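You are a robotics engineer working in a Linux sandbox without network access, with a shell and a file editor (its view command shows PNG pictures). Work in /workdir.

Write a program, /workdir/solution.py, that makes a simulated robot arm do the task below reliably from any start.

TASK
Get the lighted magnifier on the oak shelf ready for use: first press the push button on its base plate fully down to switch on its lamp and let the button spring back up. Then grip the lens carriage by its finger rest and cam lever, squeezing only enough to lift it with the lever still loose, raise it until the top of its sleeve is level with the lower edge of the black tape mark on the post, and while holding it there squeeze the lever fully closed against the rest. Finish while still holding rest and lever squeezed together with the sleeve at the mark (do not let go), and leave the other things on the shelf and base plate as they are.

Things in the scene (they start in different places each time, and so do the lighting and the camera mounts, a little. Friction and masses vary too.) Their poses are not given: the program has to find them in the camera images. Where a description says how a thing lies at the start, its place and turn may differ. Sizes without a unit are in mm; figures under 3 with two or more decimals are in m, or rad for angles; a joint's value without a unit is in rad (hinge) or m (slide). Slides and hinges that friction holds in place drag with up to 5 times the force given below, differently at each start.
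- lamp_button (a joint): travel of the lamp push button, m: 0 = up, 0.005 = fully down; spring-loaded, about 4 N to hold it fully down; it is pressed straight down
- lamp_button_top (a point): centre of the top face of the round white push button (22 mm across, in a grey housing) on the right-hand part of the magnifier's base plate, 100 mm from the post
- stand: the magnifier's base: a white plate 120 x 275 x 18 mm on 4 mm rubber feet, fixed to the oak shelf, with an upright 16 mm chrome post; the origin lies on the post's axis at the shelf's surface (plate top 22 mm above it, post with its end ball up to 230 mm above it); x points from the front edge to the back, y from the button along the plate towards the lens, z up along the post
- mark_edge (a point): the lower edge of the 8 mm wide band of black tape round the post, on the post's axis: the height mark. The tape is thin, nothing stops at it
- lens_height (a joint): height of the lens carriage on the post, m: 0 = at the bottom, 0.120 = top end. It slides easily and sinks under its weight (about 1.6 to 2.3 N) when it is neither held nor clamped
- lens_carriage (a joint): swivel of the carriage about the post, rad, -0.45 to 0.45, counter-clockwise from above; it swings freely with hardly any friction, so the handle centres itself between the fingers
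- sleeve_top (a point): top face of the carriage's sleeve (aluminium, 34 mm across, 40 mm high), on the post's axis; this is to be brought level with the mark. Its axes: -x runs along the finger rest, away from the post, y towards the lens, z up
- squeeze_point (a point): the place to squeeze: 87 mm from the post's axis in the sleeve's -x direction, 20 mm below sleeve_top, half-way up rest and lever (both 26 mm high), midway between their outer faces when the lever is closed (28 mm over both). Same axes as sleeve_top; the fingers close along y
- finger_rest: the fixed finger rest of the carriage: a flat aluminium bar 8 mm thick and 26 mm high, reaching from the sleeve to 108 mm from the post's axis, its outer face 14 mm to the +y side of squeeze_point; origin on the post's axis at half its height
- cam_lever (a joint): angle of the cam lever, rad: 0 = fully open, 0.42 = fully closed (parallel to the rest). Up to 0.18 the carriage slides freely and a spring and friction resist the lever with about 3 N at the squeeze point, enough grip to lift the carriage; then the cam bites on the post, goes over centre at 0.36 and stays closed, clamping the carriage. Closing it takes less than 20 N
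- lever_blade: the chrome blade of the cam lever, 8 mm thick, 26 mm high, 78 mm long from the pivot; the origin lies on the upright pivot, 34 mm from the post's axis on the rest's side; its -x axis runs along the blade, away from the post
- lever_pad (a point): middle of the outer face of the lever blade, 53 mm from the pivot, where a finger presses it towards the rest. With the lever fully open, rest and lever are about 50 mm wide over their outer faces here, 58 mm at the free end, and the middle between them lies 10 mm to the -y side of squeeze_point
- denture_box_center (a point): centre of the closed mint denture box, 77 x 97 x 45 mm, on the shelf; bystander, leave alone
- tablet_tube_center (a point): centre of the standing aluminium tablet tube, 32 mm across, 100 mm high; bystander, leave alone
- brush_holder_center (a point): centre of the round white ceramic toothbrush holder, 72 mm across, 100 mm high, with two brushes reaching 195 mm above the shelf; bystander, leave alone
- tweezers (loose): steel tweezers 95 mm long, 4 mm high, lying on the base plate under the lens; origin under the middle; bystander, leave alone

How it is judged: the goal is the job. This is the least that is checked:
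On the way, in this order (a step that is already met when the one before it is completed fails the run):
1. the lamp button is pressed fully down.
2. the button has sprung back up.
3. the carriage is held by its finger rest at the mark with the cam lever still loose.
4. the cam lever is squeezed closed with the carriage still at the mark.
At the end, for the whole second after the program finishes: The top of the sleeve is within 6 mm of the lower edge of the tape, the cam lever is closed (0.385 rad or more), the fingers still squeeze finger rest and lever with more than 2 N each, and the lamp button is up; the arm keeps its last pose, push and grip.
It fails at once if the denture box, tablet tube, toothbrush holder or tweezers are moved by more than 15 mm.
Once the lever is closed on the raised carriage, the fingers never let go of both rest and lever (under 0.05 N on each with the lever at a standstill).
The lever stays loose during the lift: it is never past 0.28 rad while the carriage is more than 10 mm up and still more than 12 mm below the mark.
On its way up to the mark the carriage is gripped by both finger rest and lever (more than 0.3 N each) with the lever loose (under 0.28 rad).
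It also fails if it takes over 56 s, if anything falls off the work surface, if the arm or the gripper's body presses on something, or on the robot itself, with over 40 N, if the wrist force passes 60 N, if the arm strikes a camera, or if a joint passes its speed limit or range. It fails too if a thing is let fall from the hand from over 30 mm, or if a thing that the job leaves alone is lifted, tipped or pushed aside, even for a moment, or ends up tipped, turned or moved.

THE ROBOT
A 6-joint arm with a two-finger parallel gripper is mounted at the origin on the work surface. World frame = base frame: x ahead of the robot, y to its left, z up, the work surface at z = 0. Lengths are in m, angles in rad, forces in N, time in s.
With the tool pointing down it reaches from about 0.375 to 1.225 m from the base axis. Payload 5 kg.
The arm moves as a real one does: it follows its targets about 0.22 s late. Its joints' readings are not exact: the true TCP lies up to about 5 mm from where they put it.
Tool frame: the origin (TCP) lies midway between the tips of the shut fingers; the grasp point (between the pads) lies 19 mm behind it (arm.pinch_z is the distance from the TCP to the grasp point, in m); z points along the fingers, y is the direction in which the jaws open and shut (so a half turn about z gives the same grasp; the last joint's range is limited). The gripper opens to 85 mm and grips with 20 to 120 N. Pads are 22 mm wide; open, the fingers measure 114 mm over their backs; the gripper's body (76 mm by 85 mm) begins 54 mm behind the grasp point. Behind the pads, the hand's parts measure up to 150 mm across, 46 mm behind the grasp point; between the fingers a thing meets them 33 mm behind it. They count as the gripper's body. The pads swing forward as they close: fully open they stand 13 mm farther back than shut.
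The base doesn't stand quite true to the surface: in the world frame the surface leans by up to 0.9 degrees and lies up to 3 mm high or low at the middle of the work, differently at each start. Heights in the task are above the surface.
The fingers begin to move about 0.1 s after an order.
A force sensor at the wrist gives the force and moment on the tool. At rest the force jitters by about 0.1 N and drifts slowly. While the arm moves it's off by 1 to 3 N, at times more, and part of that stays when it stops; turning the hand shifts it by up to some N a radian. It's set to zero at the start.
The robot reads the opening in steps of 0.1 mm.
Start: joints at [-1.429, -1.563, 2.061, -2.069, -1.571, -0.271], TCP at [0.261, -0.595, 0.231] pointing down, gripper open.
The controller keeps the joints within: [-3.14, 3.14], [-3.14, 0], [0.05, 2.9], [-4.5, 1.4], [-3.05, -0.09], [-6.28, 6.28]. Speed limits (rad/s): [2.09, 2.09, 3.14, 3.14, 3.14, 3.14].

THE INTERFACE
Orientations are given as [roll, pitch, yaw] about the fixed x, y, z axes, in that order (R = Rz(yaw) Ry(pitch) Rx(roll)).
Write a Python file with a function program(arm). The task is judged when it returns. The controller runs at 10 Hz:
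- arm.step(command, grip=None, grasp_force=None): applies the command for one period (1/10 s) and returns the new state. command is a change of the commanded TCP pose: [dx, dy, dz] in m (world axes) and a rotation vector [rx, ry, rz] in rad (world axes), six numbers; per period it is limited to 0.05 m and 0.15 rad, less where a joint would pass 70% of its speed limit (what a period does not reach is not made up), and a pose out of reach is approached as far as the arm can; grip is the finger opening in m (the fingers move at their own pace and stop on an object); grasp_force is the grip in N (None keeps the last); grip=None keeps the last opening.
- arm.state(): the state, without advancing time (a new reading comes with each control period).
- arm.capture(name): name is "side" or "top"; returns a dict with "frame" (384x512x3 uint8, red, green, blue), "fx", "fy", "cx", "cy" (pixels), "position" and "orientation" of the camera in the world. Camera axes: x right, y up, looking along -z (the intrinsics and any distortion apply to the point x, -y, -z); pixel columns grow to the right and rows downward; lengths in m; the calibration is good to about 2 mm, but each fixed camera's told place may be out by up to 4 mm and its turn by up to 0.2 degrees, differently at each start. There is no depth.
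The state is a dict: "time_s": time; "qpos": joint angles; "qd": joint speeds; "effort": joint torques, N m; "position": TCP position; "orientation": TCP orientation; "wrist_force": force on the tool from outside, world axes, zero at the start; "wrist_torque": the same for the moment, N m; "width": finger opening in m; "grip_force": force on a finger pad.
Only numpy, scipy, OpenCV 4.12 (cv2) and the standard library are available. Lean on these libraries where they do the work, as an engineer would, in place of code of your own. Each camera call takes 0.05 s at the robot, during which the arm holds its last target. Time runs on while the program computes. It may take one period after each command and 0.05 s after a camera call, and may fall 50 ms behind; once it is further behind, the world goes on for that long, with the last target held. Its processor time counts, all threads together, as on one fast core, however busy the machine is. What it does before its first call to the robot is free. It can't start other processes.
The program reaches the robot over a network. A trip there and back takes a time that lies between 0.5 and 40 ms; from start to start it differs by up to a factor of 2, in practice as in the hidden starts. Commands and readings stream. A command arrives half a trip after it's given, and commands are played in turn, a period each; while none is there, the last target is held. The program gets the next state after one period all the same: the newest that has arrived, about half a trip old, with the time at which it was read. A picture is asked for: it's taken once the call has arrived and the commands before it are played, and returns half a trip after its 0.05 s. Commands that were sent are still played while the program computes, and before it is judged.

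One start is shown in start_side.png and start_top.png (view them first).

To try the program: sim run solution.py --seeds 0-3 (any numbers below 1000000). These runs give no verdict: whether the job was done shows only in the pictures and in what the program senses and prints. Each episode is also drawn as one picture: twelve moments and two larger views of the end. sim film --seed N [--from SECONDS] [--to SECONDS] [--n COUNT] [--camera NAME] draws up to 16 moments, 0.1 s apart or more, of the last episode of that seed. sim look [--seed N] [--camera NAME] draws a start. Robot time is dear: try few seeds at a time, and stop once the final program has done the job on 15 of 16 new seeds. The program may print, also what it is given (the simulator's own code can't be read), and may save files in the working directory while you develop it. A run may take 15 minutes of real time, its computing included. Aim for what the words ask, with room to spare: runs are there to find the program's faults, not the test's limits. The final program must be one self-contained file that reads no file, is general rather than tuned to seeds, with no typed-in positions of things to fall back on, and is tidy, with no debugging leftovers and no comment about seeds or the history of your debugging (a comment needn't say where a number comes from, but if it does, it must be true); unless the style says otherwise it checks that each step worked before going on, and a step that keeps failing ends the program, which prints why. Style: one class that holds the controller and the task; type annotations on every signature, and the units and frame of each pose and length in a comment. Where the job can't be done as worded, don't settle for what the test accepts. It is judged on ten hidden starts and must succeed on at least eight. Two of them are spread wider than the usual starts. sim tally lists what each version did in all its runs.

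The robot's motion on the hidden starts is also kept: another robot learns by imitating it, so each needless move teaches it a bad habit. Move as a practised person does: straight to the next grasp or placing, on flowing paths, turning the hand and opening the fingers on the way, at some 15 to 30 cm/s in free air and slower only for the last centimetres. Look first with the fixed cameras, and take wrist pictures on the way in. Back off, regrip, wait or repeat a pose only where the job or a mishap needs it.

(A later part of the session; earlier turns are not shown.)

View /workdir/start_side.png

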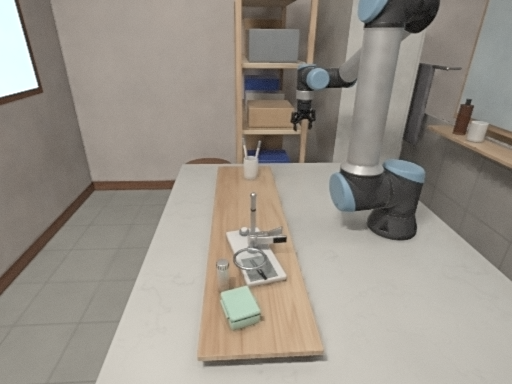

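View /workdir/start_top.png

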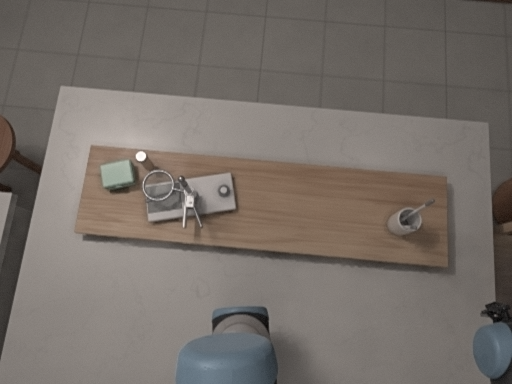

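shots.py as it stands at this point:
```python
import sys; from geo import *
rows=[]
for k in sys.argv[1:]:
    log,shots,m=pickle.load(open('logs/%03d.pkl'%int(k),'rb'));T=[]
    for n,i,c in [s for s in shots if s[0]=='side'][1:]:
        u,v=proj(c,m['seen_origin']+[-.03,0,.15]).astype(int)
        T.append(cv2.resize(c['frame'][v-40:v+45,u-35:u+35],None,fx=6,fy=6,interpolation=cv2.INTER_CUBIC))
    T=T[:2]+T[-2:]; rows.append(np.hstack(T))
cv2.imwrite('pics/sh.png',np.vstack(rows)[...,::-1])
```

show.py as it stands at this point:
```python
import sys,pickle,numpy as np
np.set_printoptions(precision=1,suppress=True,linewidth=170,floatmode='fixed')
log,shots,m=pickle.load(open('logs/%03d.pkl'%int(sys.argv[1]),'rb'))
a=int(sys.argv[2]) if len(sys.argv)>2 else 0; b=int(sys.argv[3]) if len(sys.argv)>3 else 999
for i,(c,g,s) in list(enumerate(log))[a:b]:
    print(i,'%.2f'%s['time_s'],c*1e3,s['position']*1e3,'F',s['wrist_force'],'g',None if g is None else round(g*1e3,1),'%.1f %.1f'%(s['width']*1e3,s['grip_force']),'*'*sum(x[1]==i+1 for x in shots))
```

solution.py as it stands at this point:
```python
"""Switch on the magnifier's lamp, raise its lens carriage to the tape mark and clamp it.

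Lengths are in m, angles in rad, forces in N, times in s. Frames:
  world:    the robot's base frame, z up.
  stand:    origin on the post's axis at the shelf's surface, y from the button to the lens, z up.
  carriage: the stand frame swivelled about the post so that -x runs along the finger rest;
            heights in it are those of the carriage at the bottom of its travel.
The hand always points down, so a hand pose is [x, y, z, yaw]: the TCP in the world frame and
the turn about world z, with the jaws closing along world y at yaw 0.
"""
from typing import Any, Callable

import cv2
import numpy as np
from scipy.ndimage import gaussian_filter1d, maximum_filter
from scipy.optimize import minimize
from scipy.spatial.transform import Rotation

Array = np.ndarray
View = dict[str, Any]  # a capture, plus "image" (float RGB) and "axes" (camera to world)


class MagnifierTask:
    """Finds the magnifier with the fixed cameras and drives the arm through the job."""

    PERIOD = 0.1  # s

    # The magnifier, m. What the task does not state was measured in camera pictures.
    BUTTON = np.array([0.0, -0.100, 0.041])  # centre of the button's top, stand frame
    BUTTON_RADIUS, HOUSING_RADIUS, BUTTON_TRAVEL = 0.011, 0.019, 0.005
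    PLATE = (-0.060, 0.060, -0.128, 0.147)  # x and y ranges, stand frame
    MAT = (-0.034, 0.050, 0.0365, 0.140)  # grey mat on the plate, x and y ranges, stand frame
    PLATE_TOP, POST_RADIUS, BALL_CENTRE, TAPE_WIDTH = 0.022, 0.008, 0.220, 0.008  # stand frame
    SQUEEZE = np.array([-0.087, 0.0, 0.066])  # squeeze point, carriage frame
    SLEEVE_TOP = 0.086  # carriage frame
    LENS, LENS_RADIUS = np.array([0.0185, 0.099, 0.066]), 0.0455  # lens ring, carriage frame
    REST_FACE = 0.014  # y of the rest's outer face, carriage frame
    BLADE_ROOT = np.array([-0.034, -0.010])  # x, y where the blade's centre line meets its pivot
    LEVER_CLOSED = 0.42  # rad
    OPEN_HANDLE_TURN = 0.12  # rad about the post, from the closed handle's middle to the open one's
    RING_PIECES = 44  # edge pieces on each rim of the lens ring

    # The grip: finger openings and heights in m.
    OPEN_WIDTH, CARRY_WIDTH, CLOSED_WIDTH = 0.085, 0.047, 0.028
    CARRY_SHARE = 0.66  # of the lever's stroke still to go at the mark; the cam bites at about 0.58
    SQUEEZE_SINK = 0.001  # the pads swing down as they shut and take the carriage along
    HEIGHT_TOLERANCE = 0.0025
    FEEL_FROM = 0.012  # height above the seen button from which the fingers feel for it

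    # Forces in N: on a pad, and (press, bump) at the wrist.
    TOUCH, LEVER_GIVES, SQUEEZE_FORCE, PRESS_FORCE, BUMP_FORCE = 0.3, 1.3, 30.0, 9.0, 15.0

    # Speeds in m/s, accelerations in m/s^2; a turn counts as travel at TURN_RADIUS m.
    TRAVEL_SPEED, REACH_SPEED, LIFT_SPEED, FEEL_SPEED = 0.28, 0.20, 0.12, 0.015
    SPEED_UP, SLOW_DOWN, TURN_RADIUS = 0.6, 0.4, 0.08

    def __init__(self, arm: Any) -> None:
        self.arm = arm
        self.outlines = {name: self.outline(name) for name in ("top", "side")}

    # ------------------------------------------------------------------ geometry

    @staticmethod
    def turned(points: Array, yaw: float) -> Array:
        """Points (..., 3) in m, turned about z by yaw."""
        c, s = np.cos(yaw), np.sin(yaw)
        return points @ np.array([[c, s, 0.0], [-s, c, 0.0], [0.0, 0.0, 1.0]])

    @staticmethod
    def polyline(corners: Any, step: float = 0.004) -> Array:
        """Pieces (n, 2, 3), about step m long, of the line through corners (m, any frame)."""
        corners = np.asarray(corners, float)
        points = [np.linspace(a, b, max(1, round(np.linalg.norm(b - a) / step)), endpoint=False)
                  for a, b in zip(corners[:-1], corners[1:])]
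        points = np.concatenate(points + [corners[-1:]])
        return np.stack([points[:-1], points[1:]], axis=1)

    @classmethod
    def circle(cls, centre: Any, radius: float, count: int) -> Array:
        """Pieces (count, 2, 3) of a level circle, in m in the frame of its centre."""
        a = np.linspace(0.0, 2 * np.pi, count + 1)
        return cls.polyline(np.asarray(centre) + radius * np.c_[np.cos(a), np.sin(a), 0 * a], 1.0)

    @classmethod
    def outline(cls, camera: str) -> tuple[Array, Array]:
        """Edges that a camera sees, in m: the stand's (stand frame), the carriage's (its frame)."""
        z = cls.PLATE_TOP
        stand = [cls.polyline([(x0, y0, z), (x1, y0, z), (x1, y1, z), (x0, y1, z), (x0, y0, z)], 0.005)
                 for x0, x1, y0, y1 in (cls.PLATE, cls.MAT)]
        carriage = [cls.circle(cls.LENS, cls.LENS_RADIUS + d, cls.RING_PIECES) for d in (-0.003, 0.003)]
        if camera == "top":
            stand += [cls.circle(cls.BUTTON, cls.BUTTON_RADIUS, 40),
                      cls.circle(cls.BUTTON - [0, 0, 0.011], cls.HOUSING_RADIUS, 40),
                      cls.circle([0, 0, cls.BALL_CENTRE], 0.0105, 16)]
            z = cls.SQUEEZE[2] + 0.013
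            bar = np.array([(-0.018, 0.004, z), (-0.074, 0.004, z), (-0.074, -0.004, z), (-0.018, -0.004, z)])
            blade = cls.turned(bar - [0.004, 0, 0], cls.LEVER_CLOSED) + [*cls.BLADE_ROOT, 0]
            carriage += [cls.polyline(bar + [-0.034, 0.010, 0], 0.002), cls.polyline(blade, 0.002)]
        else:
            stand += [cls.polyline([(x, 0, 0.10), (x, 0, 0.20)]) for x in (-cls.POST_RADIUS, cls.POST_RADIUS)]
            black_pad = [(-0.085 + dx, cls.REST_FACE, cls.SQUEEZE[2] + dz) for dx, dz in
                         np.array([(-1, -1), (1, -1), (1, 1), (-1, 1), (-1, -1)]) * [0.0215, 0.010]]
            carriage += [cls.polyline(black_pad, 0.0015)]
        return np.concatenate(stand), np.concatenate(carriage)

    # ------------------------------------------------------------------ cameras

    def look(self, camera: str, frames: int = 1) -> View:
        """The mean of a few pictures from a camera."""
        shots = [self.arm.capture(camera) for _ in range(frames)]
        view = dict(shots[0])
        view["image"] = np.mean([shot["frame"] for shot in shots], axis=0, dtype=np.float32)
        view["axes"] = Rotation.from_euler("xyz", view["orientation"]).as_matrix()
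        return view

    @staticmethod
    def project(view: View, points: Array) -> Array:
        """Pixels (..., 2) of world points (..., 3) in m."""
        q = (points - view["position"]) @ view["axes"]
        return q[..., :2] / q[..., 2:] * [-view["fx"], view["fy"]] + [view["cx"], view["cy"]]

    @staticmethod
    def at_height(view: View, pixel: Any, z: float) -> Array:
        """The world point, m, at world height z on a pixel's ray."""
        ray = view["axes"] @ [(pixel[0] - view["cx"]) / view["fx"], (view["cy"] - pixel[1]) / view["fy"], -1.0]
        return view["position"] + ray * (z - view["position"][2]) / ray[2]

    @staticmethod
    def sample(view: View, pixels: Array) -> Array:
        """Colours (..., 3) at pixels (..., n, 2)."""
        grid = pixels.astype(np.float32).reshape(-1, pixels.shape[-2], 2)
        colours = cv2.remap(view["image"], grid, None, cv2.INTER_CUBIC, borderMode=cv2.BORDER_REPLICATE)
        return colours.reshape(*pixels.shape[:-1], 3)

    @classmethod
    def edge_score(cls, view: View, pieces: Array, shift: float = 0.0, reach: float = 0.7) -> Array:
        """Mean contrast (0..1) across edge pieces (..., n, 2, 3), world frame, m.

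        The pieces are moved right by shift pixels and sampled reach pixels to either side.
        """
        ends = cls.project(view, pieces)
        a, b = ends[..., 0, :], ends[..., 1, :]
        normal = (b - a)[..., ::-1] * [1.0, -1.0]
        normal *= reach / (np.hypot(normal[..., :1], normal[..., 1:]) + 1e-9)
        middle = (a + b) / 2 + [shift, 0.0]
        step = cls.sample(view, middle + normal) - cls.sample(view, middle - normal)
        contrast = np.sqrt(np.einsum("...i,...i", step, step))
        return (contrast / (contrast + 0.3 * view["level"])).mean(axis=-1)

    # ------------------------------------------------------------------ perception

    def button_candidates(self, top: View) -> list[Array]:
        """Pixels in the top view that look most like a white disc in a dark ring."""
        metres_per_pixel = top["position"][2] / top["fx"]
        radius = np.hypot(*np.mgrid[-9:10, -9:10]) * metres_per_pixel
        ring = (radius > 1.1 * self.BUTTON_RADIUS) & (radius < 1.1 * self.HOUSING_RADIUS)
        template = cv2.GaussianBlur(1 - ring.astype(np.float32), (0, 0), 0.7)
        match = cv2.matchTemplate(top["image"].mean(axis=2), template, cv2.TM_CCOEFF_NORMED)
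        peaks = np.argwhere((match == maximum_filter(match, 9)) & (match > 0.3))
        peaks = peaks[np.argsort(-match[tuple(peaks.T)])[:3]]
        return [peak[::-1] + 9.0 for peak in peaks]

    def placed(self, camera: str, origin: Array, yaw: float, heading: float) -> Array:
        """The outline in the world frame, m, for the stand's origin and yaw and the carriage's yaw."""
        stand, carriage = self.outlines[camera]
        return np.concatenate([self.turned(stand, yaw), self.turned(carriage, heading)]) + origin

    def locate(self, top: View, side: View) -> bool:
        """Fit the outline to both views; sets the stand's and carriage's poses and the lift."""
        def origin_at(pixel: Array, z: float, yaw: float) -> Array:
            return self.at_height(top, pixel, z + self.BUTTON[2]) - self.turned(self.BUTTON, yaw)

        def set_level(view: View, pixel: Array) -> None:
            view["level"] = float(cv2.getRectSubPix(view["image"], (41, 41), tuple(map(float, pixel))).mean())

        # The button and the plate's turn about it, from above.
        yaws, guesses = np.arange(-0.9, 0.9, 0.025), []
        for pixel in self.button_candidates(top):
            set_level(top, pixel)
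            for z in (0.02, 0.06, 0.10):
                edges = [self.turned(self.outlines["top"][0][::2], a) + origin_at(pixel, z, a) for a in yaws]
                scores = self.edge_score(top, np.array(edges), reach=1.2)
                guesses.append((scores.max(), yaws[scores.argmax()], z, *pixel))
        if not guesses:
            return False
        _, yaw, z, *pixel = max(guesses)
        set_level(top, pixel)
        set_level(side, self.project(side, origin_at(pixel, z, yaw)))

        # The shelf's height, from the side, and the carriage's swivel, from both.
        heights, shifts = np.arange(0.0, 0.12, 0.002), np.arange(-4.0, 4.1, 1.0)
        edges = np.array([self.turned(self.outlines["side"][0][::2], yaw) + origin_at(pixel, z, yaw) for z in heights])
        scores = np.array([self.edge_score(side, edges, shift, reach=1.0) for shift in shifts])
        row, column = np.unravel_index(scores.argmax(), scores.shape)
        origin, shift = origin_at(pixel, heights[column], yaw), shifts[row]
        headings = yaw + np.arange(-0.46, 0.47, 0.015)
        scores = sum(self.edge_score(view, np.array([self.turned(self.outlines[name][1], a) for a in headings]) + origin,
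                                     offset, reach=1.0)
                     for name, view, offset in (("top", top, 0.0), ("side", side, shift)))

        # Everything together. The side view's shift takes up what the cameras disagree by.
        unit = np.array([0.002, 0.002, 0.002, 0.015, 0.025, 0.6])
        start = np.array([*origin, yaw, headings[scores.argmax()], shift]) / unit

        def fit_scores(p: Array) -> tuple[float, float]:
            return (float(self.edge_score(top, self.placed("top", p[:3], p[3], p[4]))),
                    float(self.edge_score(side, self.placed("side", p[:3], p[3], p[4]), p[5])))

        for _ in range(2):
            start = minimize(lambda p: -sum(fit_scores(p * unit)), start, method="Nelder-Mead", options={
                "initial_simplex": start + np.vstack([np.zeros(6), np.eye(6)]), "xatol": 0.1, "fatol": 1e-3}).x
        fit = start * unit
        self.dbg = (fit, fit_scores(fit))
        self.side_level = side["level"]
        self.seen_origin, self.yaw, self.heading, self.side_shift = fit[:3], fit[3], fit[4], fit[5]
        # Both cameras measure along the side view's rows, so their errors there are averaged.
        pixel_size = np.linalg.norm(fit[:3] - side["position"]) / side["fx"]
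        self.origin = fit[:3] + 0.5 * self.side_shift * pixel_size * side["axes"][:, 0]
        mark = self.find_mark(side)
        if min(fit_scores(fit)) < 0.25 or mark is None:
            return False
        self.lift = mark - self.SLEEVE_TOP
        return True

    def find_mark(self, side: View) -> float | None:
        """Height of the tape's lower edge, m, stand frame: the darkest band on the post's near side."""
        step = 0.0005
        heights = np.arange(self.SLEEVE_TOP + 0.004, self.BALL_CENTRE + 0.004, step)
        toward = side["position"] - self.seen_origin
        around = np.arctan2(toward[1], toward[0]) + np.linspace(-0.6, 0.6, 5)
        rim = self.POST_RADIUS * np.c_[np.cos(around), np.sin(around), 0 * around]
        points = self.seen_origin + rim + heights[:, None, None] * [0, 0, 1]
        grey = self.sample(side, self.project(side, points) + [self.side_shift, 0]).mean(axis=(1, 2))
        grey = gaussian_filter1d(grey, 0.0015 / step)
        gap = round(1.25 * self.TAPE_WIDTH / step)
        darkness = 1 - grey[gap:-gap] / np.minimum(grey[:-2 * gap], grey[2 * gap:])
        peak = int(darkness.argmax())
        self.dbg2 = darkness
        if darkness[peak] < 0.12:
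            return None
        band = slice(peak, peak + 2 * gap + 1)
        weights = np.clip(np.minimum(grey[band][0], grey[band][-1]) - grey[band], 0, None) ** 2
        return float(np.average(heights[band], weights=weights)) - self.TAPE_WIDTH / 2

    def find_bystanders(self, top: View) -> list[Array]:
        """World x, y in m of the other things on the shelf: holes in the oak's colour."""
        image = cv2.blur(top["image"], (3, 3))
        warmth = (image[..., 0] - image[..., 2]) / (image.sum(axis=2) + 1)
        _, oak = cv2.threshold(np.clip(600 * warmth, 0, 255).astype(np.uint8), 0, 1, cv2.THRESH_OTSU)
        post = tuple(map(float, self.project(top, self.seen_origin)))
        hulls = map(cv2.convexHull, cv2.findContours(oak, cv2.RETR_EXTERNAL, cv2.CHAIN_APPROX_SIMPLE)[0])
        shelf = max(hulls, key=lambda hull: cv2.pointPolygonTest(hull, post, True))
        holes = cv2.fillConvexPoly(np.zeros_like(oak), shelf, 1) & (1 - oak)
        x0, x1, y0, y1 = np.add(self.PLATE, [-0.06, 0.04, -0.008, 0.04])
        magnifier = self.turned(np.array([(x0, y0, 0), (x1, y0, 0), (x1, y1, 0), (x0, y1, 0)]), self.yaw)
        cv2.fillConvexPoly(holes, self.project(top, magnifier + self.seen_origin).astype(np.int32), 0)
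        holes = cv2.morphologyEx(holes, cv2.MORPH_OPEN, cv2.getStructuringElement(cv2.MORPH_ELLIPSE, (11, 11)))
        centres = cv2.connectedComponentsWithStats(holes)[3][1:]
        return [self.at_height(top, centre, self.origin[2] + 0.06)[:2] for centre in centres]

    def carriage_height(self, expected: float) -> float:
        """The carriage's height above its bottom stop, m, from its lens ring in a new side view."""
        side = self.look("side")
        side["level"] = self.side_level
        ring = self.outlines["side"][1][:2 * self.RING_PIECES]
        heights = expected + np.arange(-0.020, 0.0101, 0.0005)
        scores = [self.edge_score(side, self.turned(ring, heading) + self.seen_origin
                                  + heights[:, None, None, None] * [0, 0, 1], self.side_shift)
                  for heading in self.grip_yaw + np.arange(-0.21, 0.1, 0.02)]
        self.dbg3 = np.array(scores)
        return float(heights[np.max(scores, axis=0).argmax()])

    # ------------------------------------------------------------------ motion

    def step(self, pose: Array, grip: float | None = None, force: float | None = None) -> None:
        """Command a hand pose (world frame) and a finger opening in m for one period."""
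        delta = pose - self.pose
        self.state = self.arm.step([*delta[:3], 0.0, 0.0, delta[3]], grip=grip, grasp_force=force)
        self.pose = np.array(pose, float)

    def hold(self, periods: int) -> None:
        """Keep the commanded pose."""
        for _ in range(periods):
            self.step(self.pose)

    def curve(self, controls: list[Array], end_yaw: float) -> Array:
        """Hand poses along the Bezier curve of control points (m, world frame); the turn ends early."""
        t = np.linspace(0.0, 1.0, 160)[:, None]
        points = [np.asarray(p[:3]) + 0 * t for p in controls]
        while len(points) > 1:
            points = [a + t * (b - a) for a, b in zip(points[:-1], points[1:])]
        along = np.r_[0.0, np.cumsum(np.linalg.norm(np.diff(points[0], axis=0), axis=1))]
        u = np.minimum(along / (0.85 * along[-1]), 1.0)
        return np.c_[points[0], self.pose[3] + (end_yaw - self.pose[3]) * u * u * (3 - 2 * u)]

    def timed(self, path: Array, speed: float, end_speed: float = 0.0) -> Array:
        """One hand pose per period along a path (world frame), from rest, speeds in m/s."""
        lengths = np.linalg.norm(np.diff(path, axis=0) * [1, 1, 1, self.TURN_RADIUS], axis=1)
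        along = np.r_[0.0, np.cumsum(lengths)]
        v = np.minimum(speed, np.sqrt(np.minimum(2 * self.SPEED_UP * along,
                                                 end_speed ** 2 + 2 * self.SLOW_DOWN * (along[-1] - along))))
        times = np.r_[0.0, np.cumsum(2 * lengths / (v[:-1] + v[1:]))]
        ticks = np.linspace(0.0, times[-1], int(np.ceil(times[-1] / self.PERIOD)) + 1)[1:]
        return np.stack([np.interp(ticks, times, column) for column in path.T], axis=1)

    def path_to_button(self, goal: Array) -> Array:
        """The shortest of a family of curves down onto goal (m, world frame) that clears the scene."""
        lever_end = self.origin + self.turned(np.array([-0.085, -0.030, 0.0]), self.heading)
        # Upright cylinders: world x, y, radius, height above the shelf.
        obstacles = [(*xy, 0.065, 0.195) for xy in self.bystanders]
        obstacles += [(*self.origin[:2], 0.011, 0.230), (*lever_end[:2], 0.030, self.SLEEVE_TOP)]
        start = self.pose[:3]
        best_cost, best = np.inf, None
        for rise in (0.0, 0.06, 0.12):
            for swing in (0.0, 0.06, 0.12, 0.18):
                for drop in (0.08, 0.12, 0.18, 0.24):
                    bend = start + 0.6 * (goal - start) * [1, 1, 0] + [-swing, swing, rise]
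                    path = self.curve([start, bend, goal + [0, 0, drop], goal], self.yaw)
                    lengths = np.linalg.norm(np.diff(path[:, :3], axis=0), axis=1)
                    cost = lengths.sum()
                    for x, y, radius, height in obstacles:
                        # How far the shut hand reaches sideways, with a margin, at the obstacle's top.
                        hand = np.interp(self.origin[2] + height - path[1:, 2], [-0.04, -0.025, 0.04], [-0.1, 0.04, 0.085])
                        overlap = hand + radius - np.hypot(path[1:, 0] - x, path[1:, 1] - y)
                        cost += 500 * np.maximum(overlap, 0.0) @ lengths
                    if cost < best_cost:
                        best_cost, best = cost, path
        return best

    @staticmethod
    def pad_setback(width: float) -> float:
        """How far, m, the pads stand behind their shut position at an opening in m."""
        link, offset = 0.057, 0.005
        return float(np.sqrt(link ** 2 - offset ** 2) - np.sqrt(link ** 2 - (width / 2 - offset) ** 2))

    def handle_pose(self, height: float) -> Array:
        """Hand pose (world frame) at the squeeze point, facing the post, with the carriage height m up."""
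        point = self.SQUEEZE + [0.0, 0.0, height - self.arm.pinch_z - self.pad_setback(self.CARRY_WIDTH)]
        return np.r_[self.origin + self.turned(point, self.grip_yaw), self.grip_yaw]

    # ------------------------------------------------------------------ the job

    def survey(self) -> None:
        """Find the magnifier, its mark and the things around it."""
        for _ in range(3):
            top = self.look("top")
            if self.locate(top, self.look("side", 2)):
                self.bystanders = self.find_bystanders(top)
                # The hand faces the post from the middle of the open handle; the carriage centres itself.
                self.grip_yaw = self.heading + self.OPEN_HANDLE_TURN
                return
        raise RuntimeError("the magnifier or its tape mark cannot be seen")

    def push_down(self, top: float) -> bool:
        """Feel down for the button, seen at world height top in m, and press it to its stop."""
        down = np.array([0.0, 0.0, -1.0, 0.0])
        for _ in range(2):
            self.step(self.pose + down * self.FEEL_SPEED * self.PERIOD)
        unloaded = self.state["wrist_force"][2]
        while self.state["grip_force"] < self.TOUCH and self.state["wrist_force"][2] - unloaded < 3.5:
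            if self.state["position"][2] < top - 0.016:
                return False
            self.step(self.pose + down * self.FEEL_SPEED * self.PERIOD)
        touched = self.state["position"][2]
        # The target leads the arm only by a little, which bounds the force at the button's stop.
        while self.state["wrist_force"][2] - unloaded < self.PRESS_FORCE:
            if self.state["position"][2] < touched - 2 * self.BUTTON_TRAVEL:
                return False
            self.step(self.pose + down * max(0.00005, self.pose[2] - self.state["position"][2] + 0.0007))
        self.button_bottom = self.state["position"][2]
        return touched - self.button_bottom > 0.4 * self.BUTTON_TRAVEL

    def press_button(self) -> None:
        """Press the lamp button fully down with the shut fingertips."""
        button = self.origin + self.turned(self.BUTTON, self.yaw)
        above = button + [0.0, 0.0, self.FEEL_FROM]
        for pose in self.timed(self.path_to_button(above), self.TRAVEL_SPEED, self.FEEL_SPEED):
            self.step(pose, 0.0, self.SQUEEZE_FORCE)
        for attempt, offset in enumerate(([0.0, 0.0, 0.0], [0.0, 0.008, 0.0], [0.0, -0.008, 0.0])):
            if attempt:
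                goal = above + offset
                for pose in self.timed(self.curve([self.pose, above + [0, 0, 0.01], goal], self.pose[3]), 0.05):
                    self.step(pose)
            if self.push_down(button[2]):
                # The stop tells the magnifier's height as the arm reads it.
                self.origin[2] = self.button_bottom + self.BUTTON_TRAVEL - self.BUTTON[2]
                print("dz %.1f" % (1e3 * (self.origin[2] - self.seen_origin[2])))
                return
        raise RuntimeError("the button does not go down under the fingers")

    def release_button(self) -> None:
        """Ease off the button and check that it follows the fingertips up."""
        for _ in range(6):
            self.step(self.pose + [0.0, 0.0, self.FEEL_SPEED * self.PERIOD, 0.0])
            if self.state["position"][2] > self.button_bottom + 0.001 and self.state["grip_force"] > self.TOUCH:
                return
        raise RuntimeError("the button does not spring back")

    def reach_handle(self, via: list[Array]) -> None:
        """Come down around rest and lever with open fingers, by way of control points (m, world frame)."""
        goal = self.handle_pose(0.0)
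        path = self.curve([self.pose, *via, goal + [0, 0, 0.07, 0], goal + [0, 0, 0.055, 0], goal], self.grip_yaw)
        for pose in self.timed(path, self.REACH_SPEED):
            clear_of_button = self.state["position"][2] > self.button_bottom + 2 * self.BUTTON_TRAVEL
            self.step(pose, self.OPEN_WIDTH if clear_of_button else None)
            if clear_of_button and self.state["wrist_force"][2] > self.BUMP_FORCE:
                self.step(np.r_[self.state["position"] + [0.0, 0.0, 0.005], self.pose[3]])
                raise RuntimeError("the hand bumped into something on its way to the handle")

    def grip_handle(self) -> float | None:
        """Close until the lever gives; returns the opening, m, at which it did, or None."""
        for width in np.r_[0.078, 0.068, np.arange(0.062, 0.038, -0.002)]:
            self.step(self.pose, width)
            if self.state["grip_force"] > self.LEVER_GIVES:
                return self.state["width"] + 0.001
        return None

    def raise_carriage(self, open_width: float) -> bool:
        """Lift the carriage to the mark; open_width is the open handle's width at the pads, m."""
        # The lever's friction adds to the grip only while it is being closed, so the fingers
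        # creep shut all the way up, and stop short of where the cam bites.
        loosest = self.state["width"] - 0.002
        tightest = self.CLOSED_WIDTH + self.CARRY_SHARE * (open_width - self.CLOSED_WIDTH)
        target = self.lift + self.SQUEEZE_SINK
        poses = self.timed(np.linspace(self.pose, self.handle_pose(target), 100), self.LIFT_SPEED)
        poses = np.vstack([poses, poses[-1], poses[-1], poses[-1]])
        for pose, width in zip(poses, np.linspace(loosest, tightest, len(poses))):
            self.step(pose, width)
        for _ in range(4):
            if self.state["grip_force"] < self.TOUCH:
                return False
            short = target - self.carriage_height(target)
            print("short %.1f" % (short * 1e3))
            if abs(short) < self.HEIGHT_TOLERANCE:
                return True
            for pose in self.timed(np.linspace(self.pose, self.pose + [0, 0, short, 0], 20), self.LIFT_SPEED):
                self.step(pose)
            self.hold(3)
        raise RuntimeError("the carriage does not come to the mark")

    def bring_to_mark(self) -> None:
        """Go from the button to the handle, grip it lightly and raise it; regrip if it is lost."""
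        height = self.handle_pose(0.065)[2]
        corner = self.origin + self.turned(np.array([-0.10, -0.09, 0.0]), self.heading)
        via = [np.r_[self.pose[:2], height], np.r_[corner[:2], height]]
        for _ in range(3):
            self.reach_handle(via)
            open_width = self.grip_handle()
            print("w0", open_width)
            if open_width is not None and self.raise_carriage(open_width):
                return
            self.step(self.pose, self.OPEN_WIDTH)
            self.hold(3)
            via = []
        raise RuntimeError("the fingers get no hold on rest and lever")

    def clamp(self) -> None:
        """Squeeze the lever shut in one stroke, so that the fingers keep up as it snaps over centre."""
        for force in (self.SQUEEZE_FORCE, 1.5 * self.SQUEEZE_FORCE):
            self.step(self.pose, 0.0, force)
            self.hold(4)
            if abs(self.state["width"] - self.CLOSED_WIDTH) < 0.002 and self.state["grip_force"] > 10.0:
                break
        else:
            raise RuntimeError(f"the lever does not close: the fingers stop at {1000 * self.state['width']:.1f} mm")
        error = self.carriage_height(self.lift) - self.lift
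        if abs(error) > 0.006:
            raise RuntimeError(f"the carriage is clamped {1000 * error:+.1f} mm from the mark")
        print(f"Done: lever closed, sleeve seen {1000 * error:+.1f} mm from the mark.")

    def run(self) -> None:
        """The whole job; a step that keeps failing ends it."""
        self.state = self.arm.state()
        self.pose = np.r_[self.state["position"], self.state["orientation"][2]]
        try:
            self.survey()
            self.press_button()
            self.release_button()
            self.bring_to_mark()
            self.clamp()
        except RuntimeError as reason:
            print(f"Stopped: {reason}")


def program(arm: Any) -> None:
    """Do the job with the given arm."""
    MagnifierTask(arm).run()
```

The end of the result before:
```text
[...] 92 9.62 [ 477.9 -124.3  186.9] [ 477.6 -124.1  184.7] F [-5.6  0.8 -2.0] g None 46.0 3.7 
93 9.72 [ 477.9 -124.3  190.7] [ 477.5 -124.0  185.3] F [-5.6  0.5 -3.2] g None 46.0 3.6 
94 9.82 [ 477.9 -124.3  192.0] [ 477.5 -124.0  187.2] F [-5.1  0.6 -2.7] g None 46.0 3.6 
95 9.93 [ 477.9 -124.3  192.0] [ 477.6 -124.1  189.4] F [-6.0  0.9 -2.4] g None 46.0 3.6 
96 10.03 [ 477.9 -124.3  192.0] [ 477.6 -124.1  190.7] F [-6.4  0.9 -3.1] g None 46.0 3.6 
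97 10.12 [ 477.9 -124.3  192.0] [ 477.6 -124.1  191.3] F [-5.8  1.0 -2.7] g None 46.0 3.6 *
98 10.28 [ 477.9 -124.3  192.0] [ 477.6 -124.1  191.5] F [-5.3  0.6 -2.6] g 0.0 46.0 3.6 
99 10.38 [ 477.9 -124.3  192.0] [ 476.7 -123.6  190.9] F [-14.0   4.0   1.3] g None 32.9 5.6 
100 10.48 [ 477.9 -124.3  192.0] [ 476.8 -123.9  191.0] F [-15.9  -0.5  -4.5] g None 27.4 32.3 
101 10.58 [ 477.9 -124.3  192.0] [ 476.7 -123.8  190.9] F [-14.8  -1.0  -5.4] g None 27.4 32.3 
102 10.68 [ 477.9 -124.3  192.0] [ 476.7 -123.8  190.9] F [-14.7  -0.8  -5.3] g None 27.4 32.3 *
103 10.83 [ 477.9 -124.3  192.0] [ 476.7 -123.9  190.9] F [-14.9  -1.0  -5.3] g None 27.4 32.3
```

```bash
cd /workdir; python3 - <<'E'
s=open('solution.py').read()
def R(a,b):
    global s
    assert s.count(a)==1,(a,s.count(a)); s=s.replace(a,b)
R('''        self.outlines = {name: self.outline(name) for name in ("top", "side")}
''','')
R('''    def outline(cls, camera: str) -> tuple[Array, Array]:
        """Edges that a camera sees, in m: the stand's (stand frame), the carriage's (its frame)."""
''','''    def ring_outline(cls, sight: Array) -> Array:
        """Inner and outer contour of the lens ring, m, carriage frame, seen along the direction sight."""
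        middle = cls.circle(cls.LENS, cls.LENS_RADIUS, 60)
        across = np.cross(np.cross([0.0, 0.0, 1.0], middle - cls.LENS), sight)
        across *= cls.RING_HALF_WIDTH / np.linalg.norm(across, axis=-1, keepdims=True)
        return np.concatenate([middle + across, middle - across])

    @classmethod
    def outline(cls, camera: str, view: View) -> tuple[Array, Array]:
        """Edges that a camera sees, in m: the stand's (stand frame), the carriage's (its frame)."""
''')
R("[cls.circle(cls.LENS, cls.LENS_RADIUS + d, cls.RING_PIECES) for d in (-0.003, 0.003)]",'[cls.ring_outline(view["axes"][:, 2])]')
R("    RING_PIECES = 44  # edge pieces on each rim of the lens ring\n","")
R("    LENS, LENS_RADIUS = np.array([0.0185, 0.099, 0.066]), 0.0455  # lens ring, carriage frame\n","    LENS = np.array([0.0185, 0.099, 0.066])  # centre of the lens ring, carriage frame\n    LENS_RADIUS, RING_HALF_WIDTH = 0.0455, 0.0037\n")
R('''        # The button and the plate's turn''','''        self.outlines = {"top": self.outline("top", top), "side": self.outline("side", side)}

        # The button and the plate's turn''')
R('''        ring = self.outlines["side"][1][:2 * self.RING_PIECES]
        heights = expected + np.arange(-0.020, 0.0101, 0.0005)
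''','''        ring = self.ring_outline(self.turned(side["position"] - self.seen_origin - self.LENS - [0, 0, expected],
                                             -self.grip_yaw))
        heights = expected + np.arange(-0.020, 0.0101, 0.0005)
''')
R("np.arange(-0.21, 0.1, 0.02)]\n        self.dbg3 = np.array(scores)","np.arange(-0.30, 0.16, 0.02)]\n        self.dbg3 = np.array(scores); print('swivel %.2f score %.2f' % (-.3 + .02 * self.dbg3.max(1).argmax(), self.dbg3.max()))")
R("    SQUEEZE_SINK = 0.001  # the pads swing down as they shut and take the carriage along\n    HEIGHT_TOLERANCE = 0.0025\n",
"    # The pads swing down as they shut and take the carriage along, in the lift and in the squeeze.\n    LIFT_SINK, SQUEEZE_SINK, HEIGHT_TOLERANCE = 0.002, 0.002, 0.0022\n")
R("self.handle_pose(target), 100)","self.handle_pose(target + self.LIFT_SINK), 100)")
R('loosest = self.state["width"] - 0.002','loosest = self.state["width"] - 0.0025')
R("self.pose[2] - self.state[\"position\"][2] + 0.0007))","self.pose[2] - self.state[\"position\"][2] + 0.0009))")
R("max(0.00005,","max(0.0001,")
open('solution.py','w').write(s)
E
python3 offl.py | cut -c1-130; cat solution.py wrap.txt > dev.py; sim run dev.py --seeds 3-10 | grep -v drawn
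```

```text
0 True [ 564.8 -143.8   47.   -29.1  -34.5    0.9] 0.55 0.53 [90.9 90.8] [-34.7 -34.5] dark 0.41 0.02 t 0.62 
1 True [604.3 213.6  51.6  26.9  33.5  -2. ] 0.53 0.64 [49.3 49.1] [33.5 33.5] dark 0.54 0.06 t 0.57 
2 True [613.1 -12.3  48.1   4.4   6.6   0.5] 0.53 0.54 [55.7 55.6] [6.5 6.6] dark 0.47 0.01 t 0.55 
3 True [606.7 -71.5  43.  -24.7  -8.9  -0.1] 0.58 0.56 [79.1 79.2] [-9.2 -8.9] dark 0.43 0.07 t 0.56 
4 True [525.4  30.5  48.6 -13.5   0.6  -0.6] 0.58 0.56 [92.1 92.3] [0.5 0.6] dark 0.42 0.08 t 0.75 
5 True [549.1 104.2  47.7 -25.2 -26.5  -1.1] 0.51 0.51 [73.1 72.9] [-26.8 -26.5] dark 0.42 0.01 t 0.59 
6 True [538.4 -59.6  50.6  -7.3  -6.8  -0.2] 0.46 0.56 [54.8 54.7] [-6.5 -6.8] dark 0.58 0.05 t 0.72 
7 True [525.6 -25.4  49.4 -16.8 -17.7  -0.6] 0.53 0.56 [70.5 70.6] [-16.7 -17.7] dark 0.38 0.00 t 0.57 
8 True [623.2 201.2  50.5  17.2   4.5   0.5] 0.48 0.52 [69.5 69.9] [3.8 4.5] dark 0.41 0.02 t 0.71 
9 True [634.6 -55.6  41.3  16.8  31.8   0.4] 0.56 0.54 [67.2 67.4] [31.9 31.8] dark 0.37 0.03 t 0.65 
10 True [535.7 -86.3  46.5 -27.9 -24.6  -2.5] 0.51 0.44 [76.7 76.9] [-24.5 -24.6] dark 0.38 0.04 t 0.61 
11 True [548.5  17.1  46.  -21.3 -29.9   0.3] 0.51 0.47 [92.2 92.1] [-30.  -29.9] dark 0.26 0.04 t 0.53 
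12 True [603.  177.1  51.2 -19.3   0.5  -0.6] 0.52 0.57 [85.6 86.4] [-2.4  0.5] dark 0.55 0.09 t 0.63 
13 True [617.5 139.3  51.5 -14.6   4.    1.2] 0.60 0.53 [91.9 91.9] [3.7 4. ] dark 0.52 0.08 t 0.51 
14 True [615.5  91.3  51.7  21.8   4.6  -1.6] 0.52 0.59 [73.3 73.4] [4.6 4.6] dark 0.45 0.06 t 0.47 
15 True [557.   -2.9  44.1 -27.1 -16.2   0.7] 0.58 0.60 [93.6 93.6] [-16.3 -16.2] dark 0.55 0.00 t 0.57 
seed 3: ran (11.72 s, 0.1 s of it while the program computed)
  peaks (forces smoothed over 0.04 s; joint_speed as a share of its limit): {'wrist_N': 15.91, 'joint_speed': 0.23}
  printed:
    dz 0.9
    w0 0.055131000000000006
    swivel -0.12 score 0.57
    short 1.0
    swivel -0.02 score 0.57
    Done: lever closed, sleeve seen -0.5 mm from the mark.
    log 4
seed 4: ran (12.14 s, 0.08 s of it while the program computed)
  peaks (forces smoothed over 0.04 s; joint_speed as a share of its limit): {'wrist_N': 19.48, 'joint_speed': 0.27}
  printed:
    dz 6.7
    w0 0.056993
    swivel -0.12 score 0.58
    short 3.0
    swivel -0.12 score 0.56
    short -0.0
    swivel -0.02 score 0.58
    Done: lever closed, sleeve seen +0.0 mm from the mark.
    log 7
seed 5: ran (12.02 s, 0.1 s of it while the program computed)
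  peaks (forces smoothed over 0.04 s; joint_speed as a share of its limit): {'wrist_N': 19.38, 'joint_speed': 0.26}
  printed:
    dz 0.5
    w0 0.056993
    swivel -0.16 score 0.56
    short 1.0
    swivel -0.08 score 0.57
    Done: lever closed, sleeve seen -1.0 mm from the mark.
    log 6
seed 6: ran (11.52 s, 0.11 s of it while the program computed)
  peaks (forces smoothed over 0.04 s; joint_speed as a share of its limit): {'wrist_N': 19.78, 'joint_speed': 0.24}
  printed:
    dz 3.0
    w0 0.056993
    swivel -0.14 score 0.55
    short 2.0
    swivel -0.04 score 0.64
    Done: lever closed, sleeve seen +0.5 mm from the mark.
    log 5
seed 7: ran (11.57 s, 0.06 s of it while the program computed)
  peaks (forces smoothed over 0.04 s; joint_speed as a share of its limit): {'wrist_N': 18.78, 'joint_speed': 0.24}
  printed:
    dz 1.2
    w0 0.055131000000000006
    swivel -0.12 score 0.54
    short 1.0
    swivel -0.02 score 0.51
    Done: lever closed, sleeve seen -0.5 mm from the mark.
    log 8
seed 8: ran (12.62 s, 0.11 s of it while the program computed)
  peaks (forces smoothed over 0.04 s; joint_speed as a share of its limit): {'wrist_N': 15.26, 'joint_speed': 0.26}
  printed:
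    dz -0.4
    w0 0.056993
    swivel -0.14 score 0.49
    short 2.0
    swivel 0.00 score 0.50
    Done: lever closed, sleeve seen -4.0 mm from the mark.
    log 9
seed 9: ran (11.97 s, 0.12 s of it while the program computed)
  peaks (forces smoothed over 0.04 s; joint_speed as a share of its limit): {'wrist_N': 18.52, 'joint_speed': 0.22}
  printed:
    dz 8.6
    w0 0.053136
    swivel -0.12 score 0.42
    short 4.0
    swivel -0.12 score 0.46
    short -1.5
    swivel -0.04 score 0.44
    Done: lever closed, sleeve seen +2.5 mm from the mark.
    log 10
seed 10: ran (11.72 s, 0.11 s of it while the program computed)
  peaks (forces smoothed over 0.04 s; joint_speed as a share of its limit): {'wrist_N': 19.79, 'joint_speed': 0.26}
  printed:
    dz 6.5
    w0 0.056993
    swivel -0.14 score 0.39
    short 0.5
    swivel -0.06 score 0.41
    Done: lever closed, sleeve seen -0.5 mm from the mark.
    log 11
8 run
```

```bash
cd /workdir; python3 ring2.py 4 5 6 7 8 9 10 11 | cut -c1-14,46-112,140-;python3 shots.py 9 10 11; python3 show.py 9 92 104
```

View /workdir/pics/sh.png

```text
4 lift 55.7 0.
    0 rob+0.0 7 | sil0.004 +1.5 -0.11 0.59/0.45 | ridge +1.0 -0.12 0.58/0.41 | path +0.5 -0.13 1.08/0.92 | both2 +0.0 -0.12 1.06/0.82
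   85 rob+2.1 9 | sil0.004 -1.6 -0.11 0.58/0.47 | ridge -1.6 -0.10 0.55/0.44 | path -2.6 -0.11 0.83/0.67 | both2 -2.6 -0.12 0.78/0.57
   90 rob+0.0 8 | sil0.004 -0.5 -0.02 0.58/0.46 | ridge -1.0 -0.01 0.54/0.41 | path -3.0 -0.02 0.70/0.57 | both2 -2.5 -0.02 0.65/0.49
  100 rob+0.0 8 | sil0.004 -1.0 -0.02 0.57/0.45 | ridge -1.0 -0.01 0.54/0.41 | path -3.0 -0.02 0.71/0.59 | both2 -3.0 -0.01 0.66/0.51
5 lift 55.0 0.
    0 rob+0.0 0 | sil0.004 +1.5 -0.14 0.53/0.49 | ridge +1.0 -0.15 0.49/0.40 | path +1.5 -0.13 1.26/1.15 | both2 +1.5 -0.13 1.20/1.03
   83 rob+2.6 0 | sil0.004 -2.1 -0.13 0.55/0.47 | ridge -3.1 -0.13 0.50/0.44 | path -1.6 -0.13 0.80/0.68 | both2 -1.1 -0.14 0.73/0.63
   88 rob+0.1 4 | sil0.004 -0.1 -0.04 0.64/0.52 | ridge +0.4 -0.04 0.60/0.48 | path -1.1 -0.04 0.80/0.65 | both2 -1.1 -0.04 0.75/0.54
   98 rob+0.1 5 | sil0.004 -0.1 -0.03 0.64/0.52 | ridge +0.4 -0.04 0.60/0.50 | path -0.6 -0.03 0.82/0.65 | both2 -0.1 -0.04 0.77/0.62
6 lift 92.2 0.
    0 rob+0.0 7 | sil0.004 +0.5 -0.13 0.56/0.46 | ridge +1.0 -0.13 0.53/0.40 | path +0.0 -0.14 1.26/1.15 | both2 -1.5 -0.13 1.24/1.07
   88 rob+2.3 7 | sil0.004 -1.3 -0.16 0.56/0.43 | ridge -1.8 -0.16 0.52/0.39 | paoth -1.8 -0.17 0.83/0.67 | both2 -2.3 -0.16 0.79/0.55
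   93 rob-0.1 8 | sil0.004 -0.9 -0.07 0.57/0.42 | ridge +0.1 -0.07 0.54/0.41 | path -1.4 -0.07 0.86/0.70 | both2 -1.9 -0.07 0.84/0.58
  103 rob-0.1 8 | sil0.004 -0.4 -0.07 0.57/0.44 | ridge -0.9 -0.07 0.54/0.42 | path -1.4 -0.07 0.85/0.70 | both2 -1.9 -0.07 0.83/0.58
7 lift 72.8 -0
    0 rob+0.0 1 | sil0.004 -0.5 -0.13 0.46/0.38 | ridge +0.5 -0.12 0.43/0.35 | path +0.5 -0.12 0.96/0.85 | both2 +0.5 -0.12 0.93/0.79
   84 rob+2.4 9 | sil0.004 -3.9 -0.13 0.59/0.48 | ridge -3.9 -0.14 0.57/0.46 | path -2.9 -0.12 0.88/0.70 | both2 -2.4 -0.12 0.83/0.64
   89 rob+5.9 8 | sil0.004 -3.9 -0.12 0.57/0.45 | ridge -3.9 -0.13 0.55/0.45 | path -2.9 -0.12 0.70/0.54 | both2 -3.4 -0.13 0.66/0.49
   94 rob+3.0 0 | sil0.004 -2.5 -0.02 0.58/0.47 | ridge -3.5 -0.04 0.57/0.46 | path -2.0 -0.02 0.76/0.59 | both2 -2.5 -0.02 0.72/0.53
  104 rob+3.0 0 | sil0.004 -2.5 -0.02 0.58/0.47 | ridge -3.0 -0.03 0.57/0.47 | path -2.0 -0.02 0.77/0.60 | both2 -2.5 -0.02 0.73/0.53
8 lift 70.7 -0
    0 rob+0.0 7 | sil0.004 +1.5 -0.14 0.53/0.46 | ridge +0.5 -0.13 0.50/0.41 | path -0.5 -0.15 0.91/0.81 | both2 -0.5 -0.15 0.88/0.75
   84 rob+2.1 4 | sil0.004 -1.1 -0.12 0.54/0.43 | ridge -0.6 -0.12 0.50/0.38 | path -2.1 -0.13 0.75/0.58 | both2 -1.6 -0.13 0.69/0.50
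   89 rob-0.0 3 | sil0.004 -0.5 -0.02 0.51/0.42 | ridge -1.0 -0.03 0.48/0.37 | path -2.0 -0.03 0.73/0.60 | both2 -2.0 -0.03 0.71/0.50
   99 rob-0.0 3 | sil0.004 -0.5 -0.02 0.51/0.42 | ridge -1.0 -0.03 0.49/0.36 | path -2.0 -0.03 0.73/0.59 | both2 -2.0 -0.03 0.71/0.50
9 lift 69.8 0.
    0 rob+0.0 0 | sil0.004 +3.5 -0.12 0.52/0.47 | ridge +3.0 -0.12 0.54/0.43 | path -0.5 -0.13 1.16/1.10 | both2 -2.0 -0.11 1.13/1.04
   94 rob+2.4 9 | sil0.004 -2.9 -0.11 0.49/0.46 | ridge -4.9 -0.11 0.47/0.42 | paoth -2.4 -0.11 0.75/0.65 | both2 -4.9 -0.07 0.70/0.68
   99 rob+0.0 0 | sil0.004 -4.0 -0.01 0.51/0.47 | ridge -4.0 +0.00 0.53/0.46 | path -1.0 -0.02 0.70/0.59 | both2 -2.5 -0.01 0.70/0.57
  109 rob+0.0 0 | sil0.004 -4.0 -0.01 0.51/0.47 | ridge -4.0 +0.00 0.53/0.45 | path -1.0 -0.02 0.70/0.58 | both2 -2.5 -0.01 0.69/0.57
10 lift 67.2 0
    0 rob+0.0 4 | sil0.004 -1.0 -0.11 0.54/0.42 | ridge -1.0 -0.12 0.47/0.39 | path -1.0 -0.11 1.07/0.89 | both2 -1.0 -0.12 1.00/0.80
   82 rob+2.2 6 | sil0.004 -3.7 -0.13 0.42/0.35 | ridge -3.2 -0.13 0.38/0.29 | path -2.2 -0.12 0.64/0.53 | both2 -2.2 -0.12 0.61/0.47
   87 rob+6.5 8 | sil0.004 -2.5 -0.12 0.46/0.36 | ridge -2.0 -0.12 0.44/0.31 | path -1.5 -0.12 0.64/0.49 | both2 -1.5 -0.12 0.62/0.43
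   92 rob+4.2 0 | sil0.004 -2.7 -0.03 0.44/0.37 | ridge -1.7 -0.02 0.44/0.35 | path -1.2 -0.03 0.55/0.43 | both2 -1.7 -0.02 0.55/0.40
  102 rob+4.2 0 | sil0.004 -2.7 -0.04 0.45/0.37 | ridge -2.2 -0.02 0.43/0.35 | path -2.2 -0.03 0.55/0.43 | both2 -2.2 -0.02 0.55/0.40
11 lift 92.3 -
    0 rob+0.0 6 | sil0.004 +0.0 -0.13 0.44/0.35 | ridge -0.5 -0.13 0.42/0.31 | path +1.0 -0.11 0.86/0.73 | both2 +1.0 -0.11 0.83/0.65
   85 rob+2.7 5 | sil0.004 -1.7 -0.15 0.40/0.33 | ridge -1.2 -0.15 0.36/0.29 | path -0.7 -0.14 0.46/0.35 | both2 -0.2 -0.15 0.44/0.31
   90 rob+0.1 5 | sil0.004 -0.6 -0.05 0.41/0.31 | ridge -1.1 -0.05 0.38/0.29 | path +0.4 -0.04 0.51/0.39 | both2 -0.1 -0.05 0.48/0.30
  100 rob+0.1 5 | sil0.004 -0.6 -0.05 0.41/0.31 | ridge -0.6 -0.05 0.38/0.28 | path -0.1 -0.04 0.50/0.38 | both2 -0.1 -0.05 0.47/0.30
92 9.57 [536.6 186.8 168.3] [536.3 186.8 166.2] F [ 0.6  0.7 -2.2] g 47.7 48.3 3.0 
93 9.67 [536.6 186.8 168.3] [536.2 186.8 167.3] F [ 0.7  0.0 -2.3] g 47.1 47.7 3.0 *
94 9.82 [536.6 186.8 168.3] [536.2 186.8 167.8] F [ 0.8  0.1 -2.2] g 0.0 47.2 3.0 
95 9.92 [536.6 186.8 168.3] [535.3 186.8 167.4] F [-11.2  -0.6   1.6] g None 34.0 7.8 
96 10.02 [536.6 186.8 168.3] [535.6 186.8 167.6] F [-4.3 -0.4 -2.5] g None 26.6 33.5 
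97 10.12 [536.6 186.8 168.3] [535.6 186.8 167.5] F [-3.7  0.5 -3.5] g None 26.6 33.2 
98 10.22 [536.6 186.8 168.3] [535.6 186.8 167.5] F [-3.6  0.3 -3.3] g None 26.6 33.3 *
99 10.37 [536.6 186.8 168.3] [535.6 186.8 167.5] F [-3.5  0.4 -3.4] g None 26.6 33.3 
100 10.47 [536.6 186.8 168.3] [535.6 186.8 167.5] F [-3.6  0.3 -3.4] g None 26.6 33.3 
101 10.57 [536.6 186.8 168.3] [535.6 186.8 167.5] F [-3.7  0.3 -3.3] g None 26.6 33.3 
102 10.67 [536.6 186.8 168.3] [535.6 186.8 167.5] F [-3.7  0.5 -3.3] g None 26.6 33.3 
103 10.77 [536.6 186.8 168.3] [535.6 186.8 167.5] F [-3.6  0.3 -3.4] g None 26.6 33.3
```

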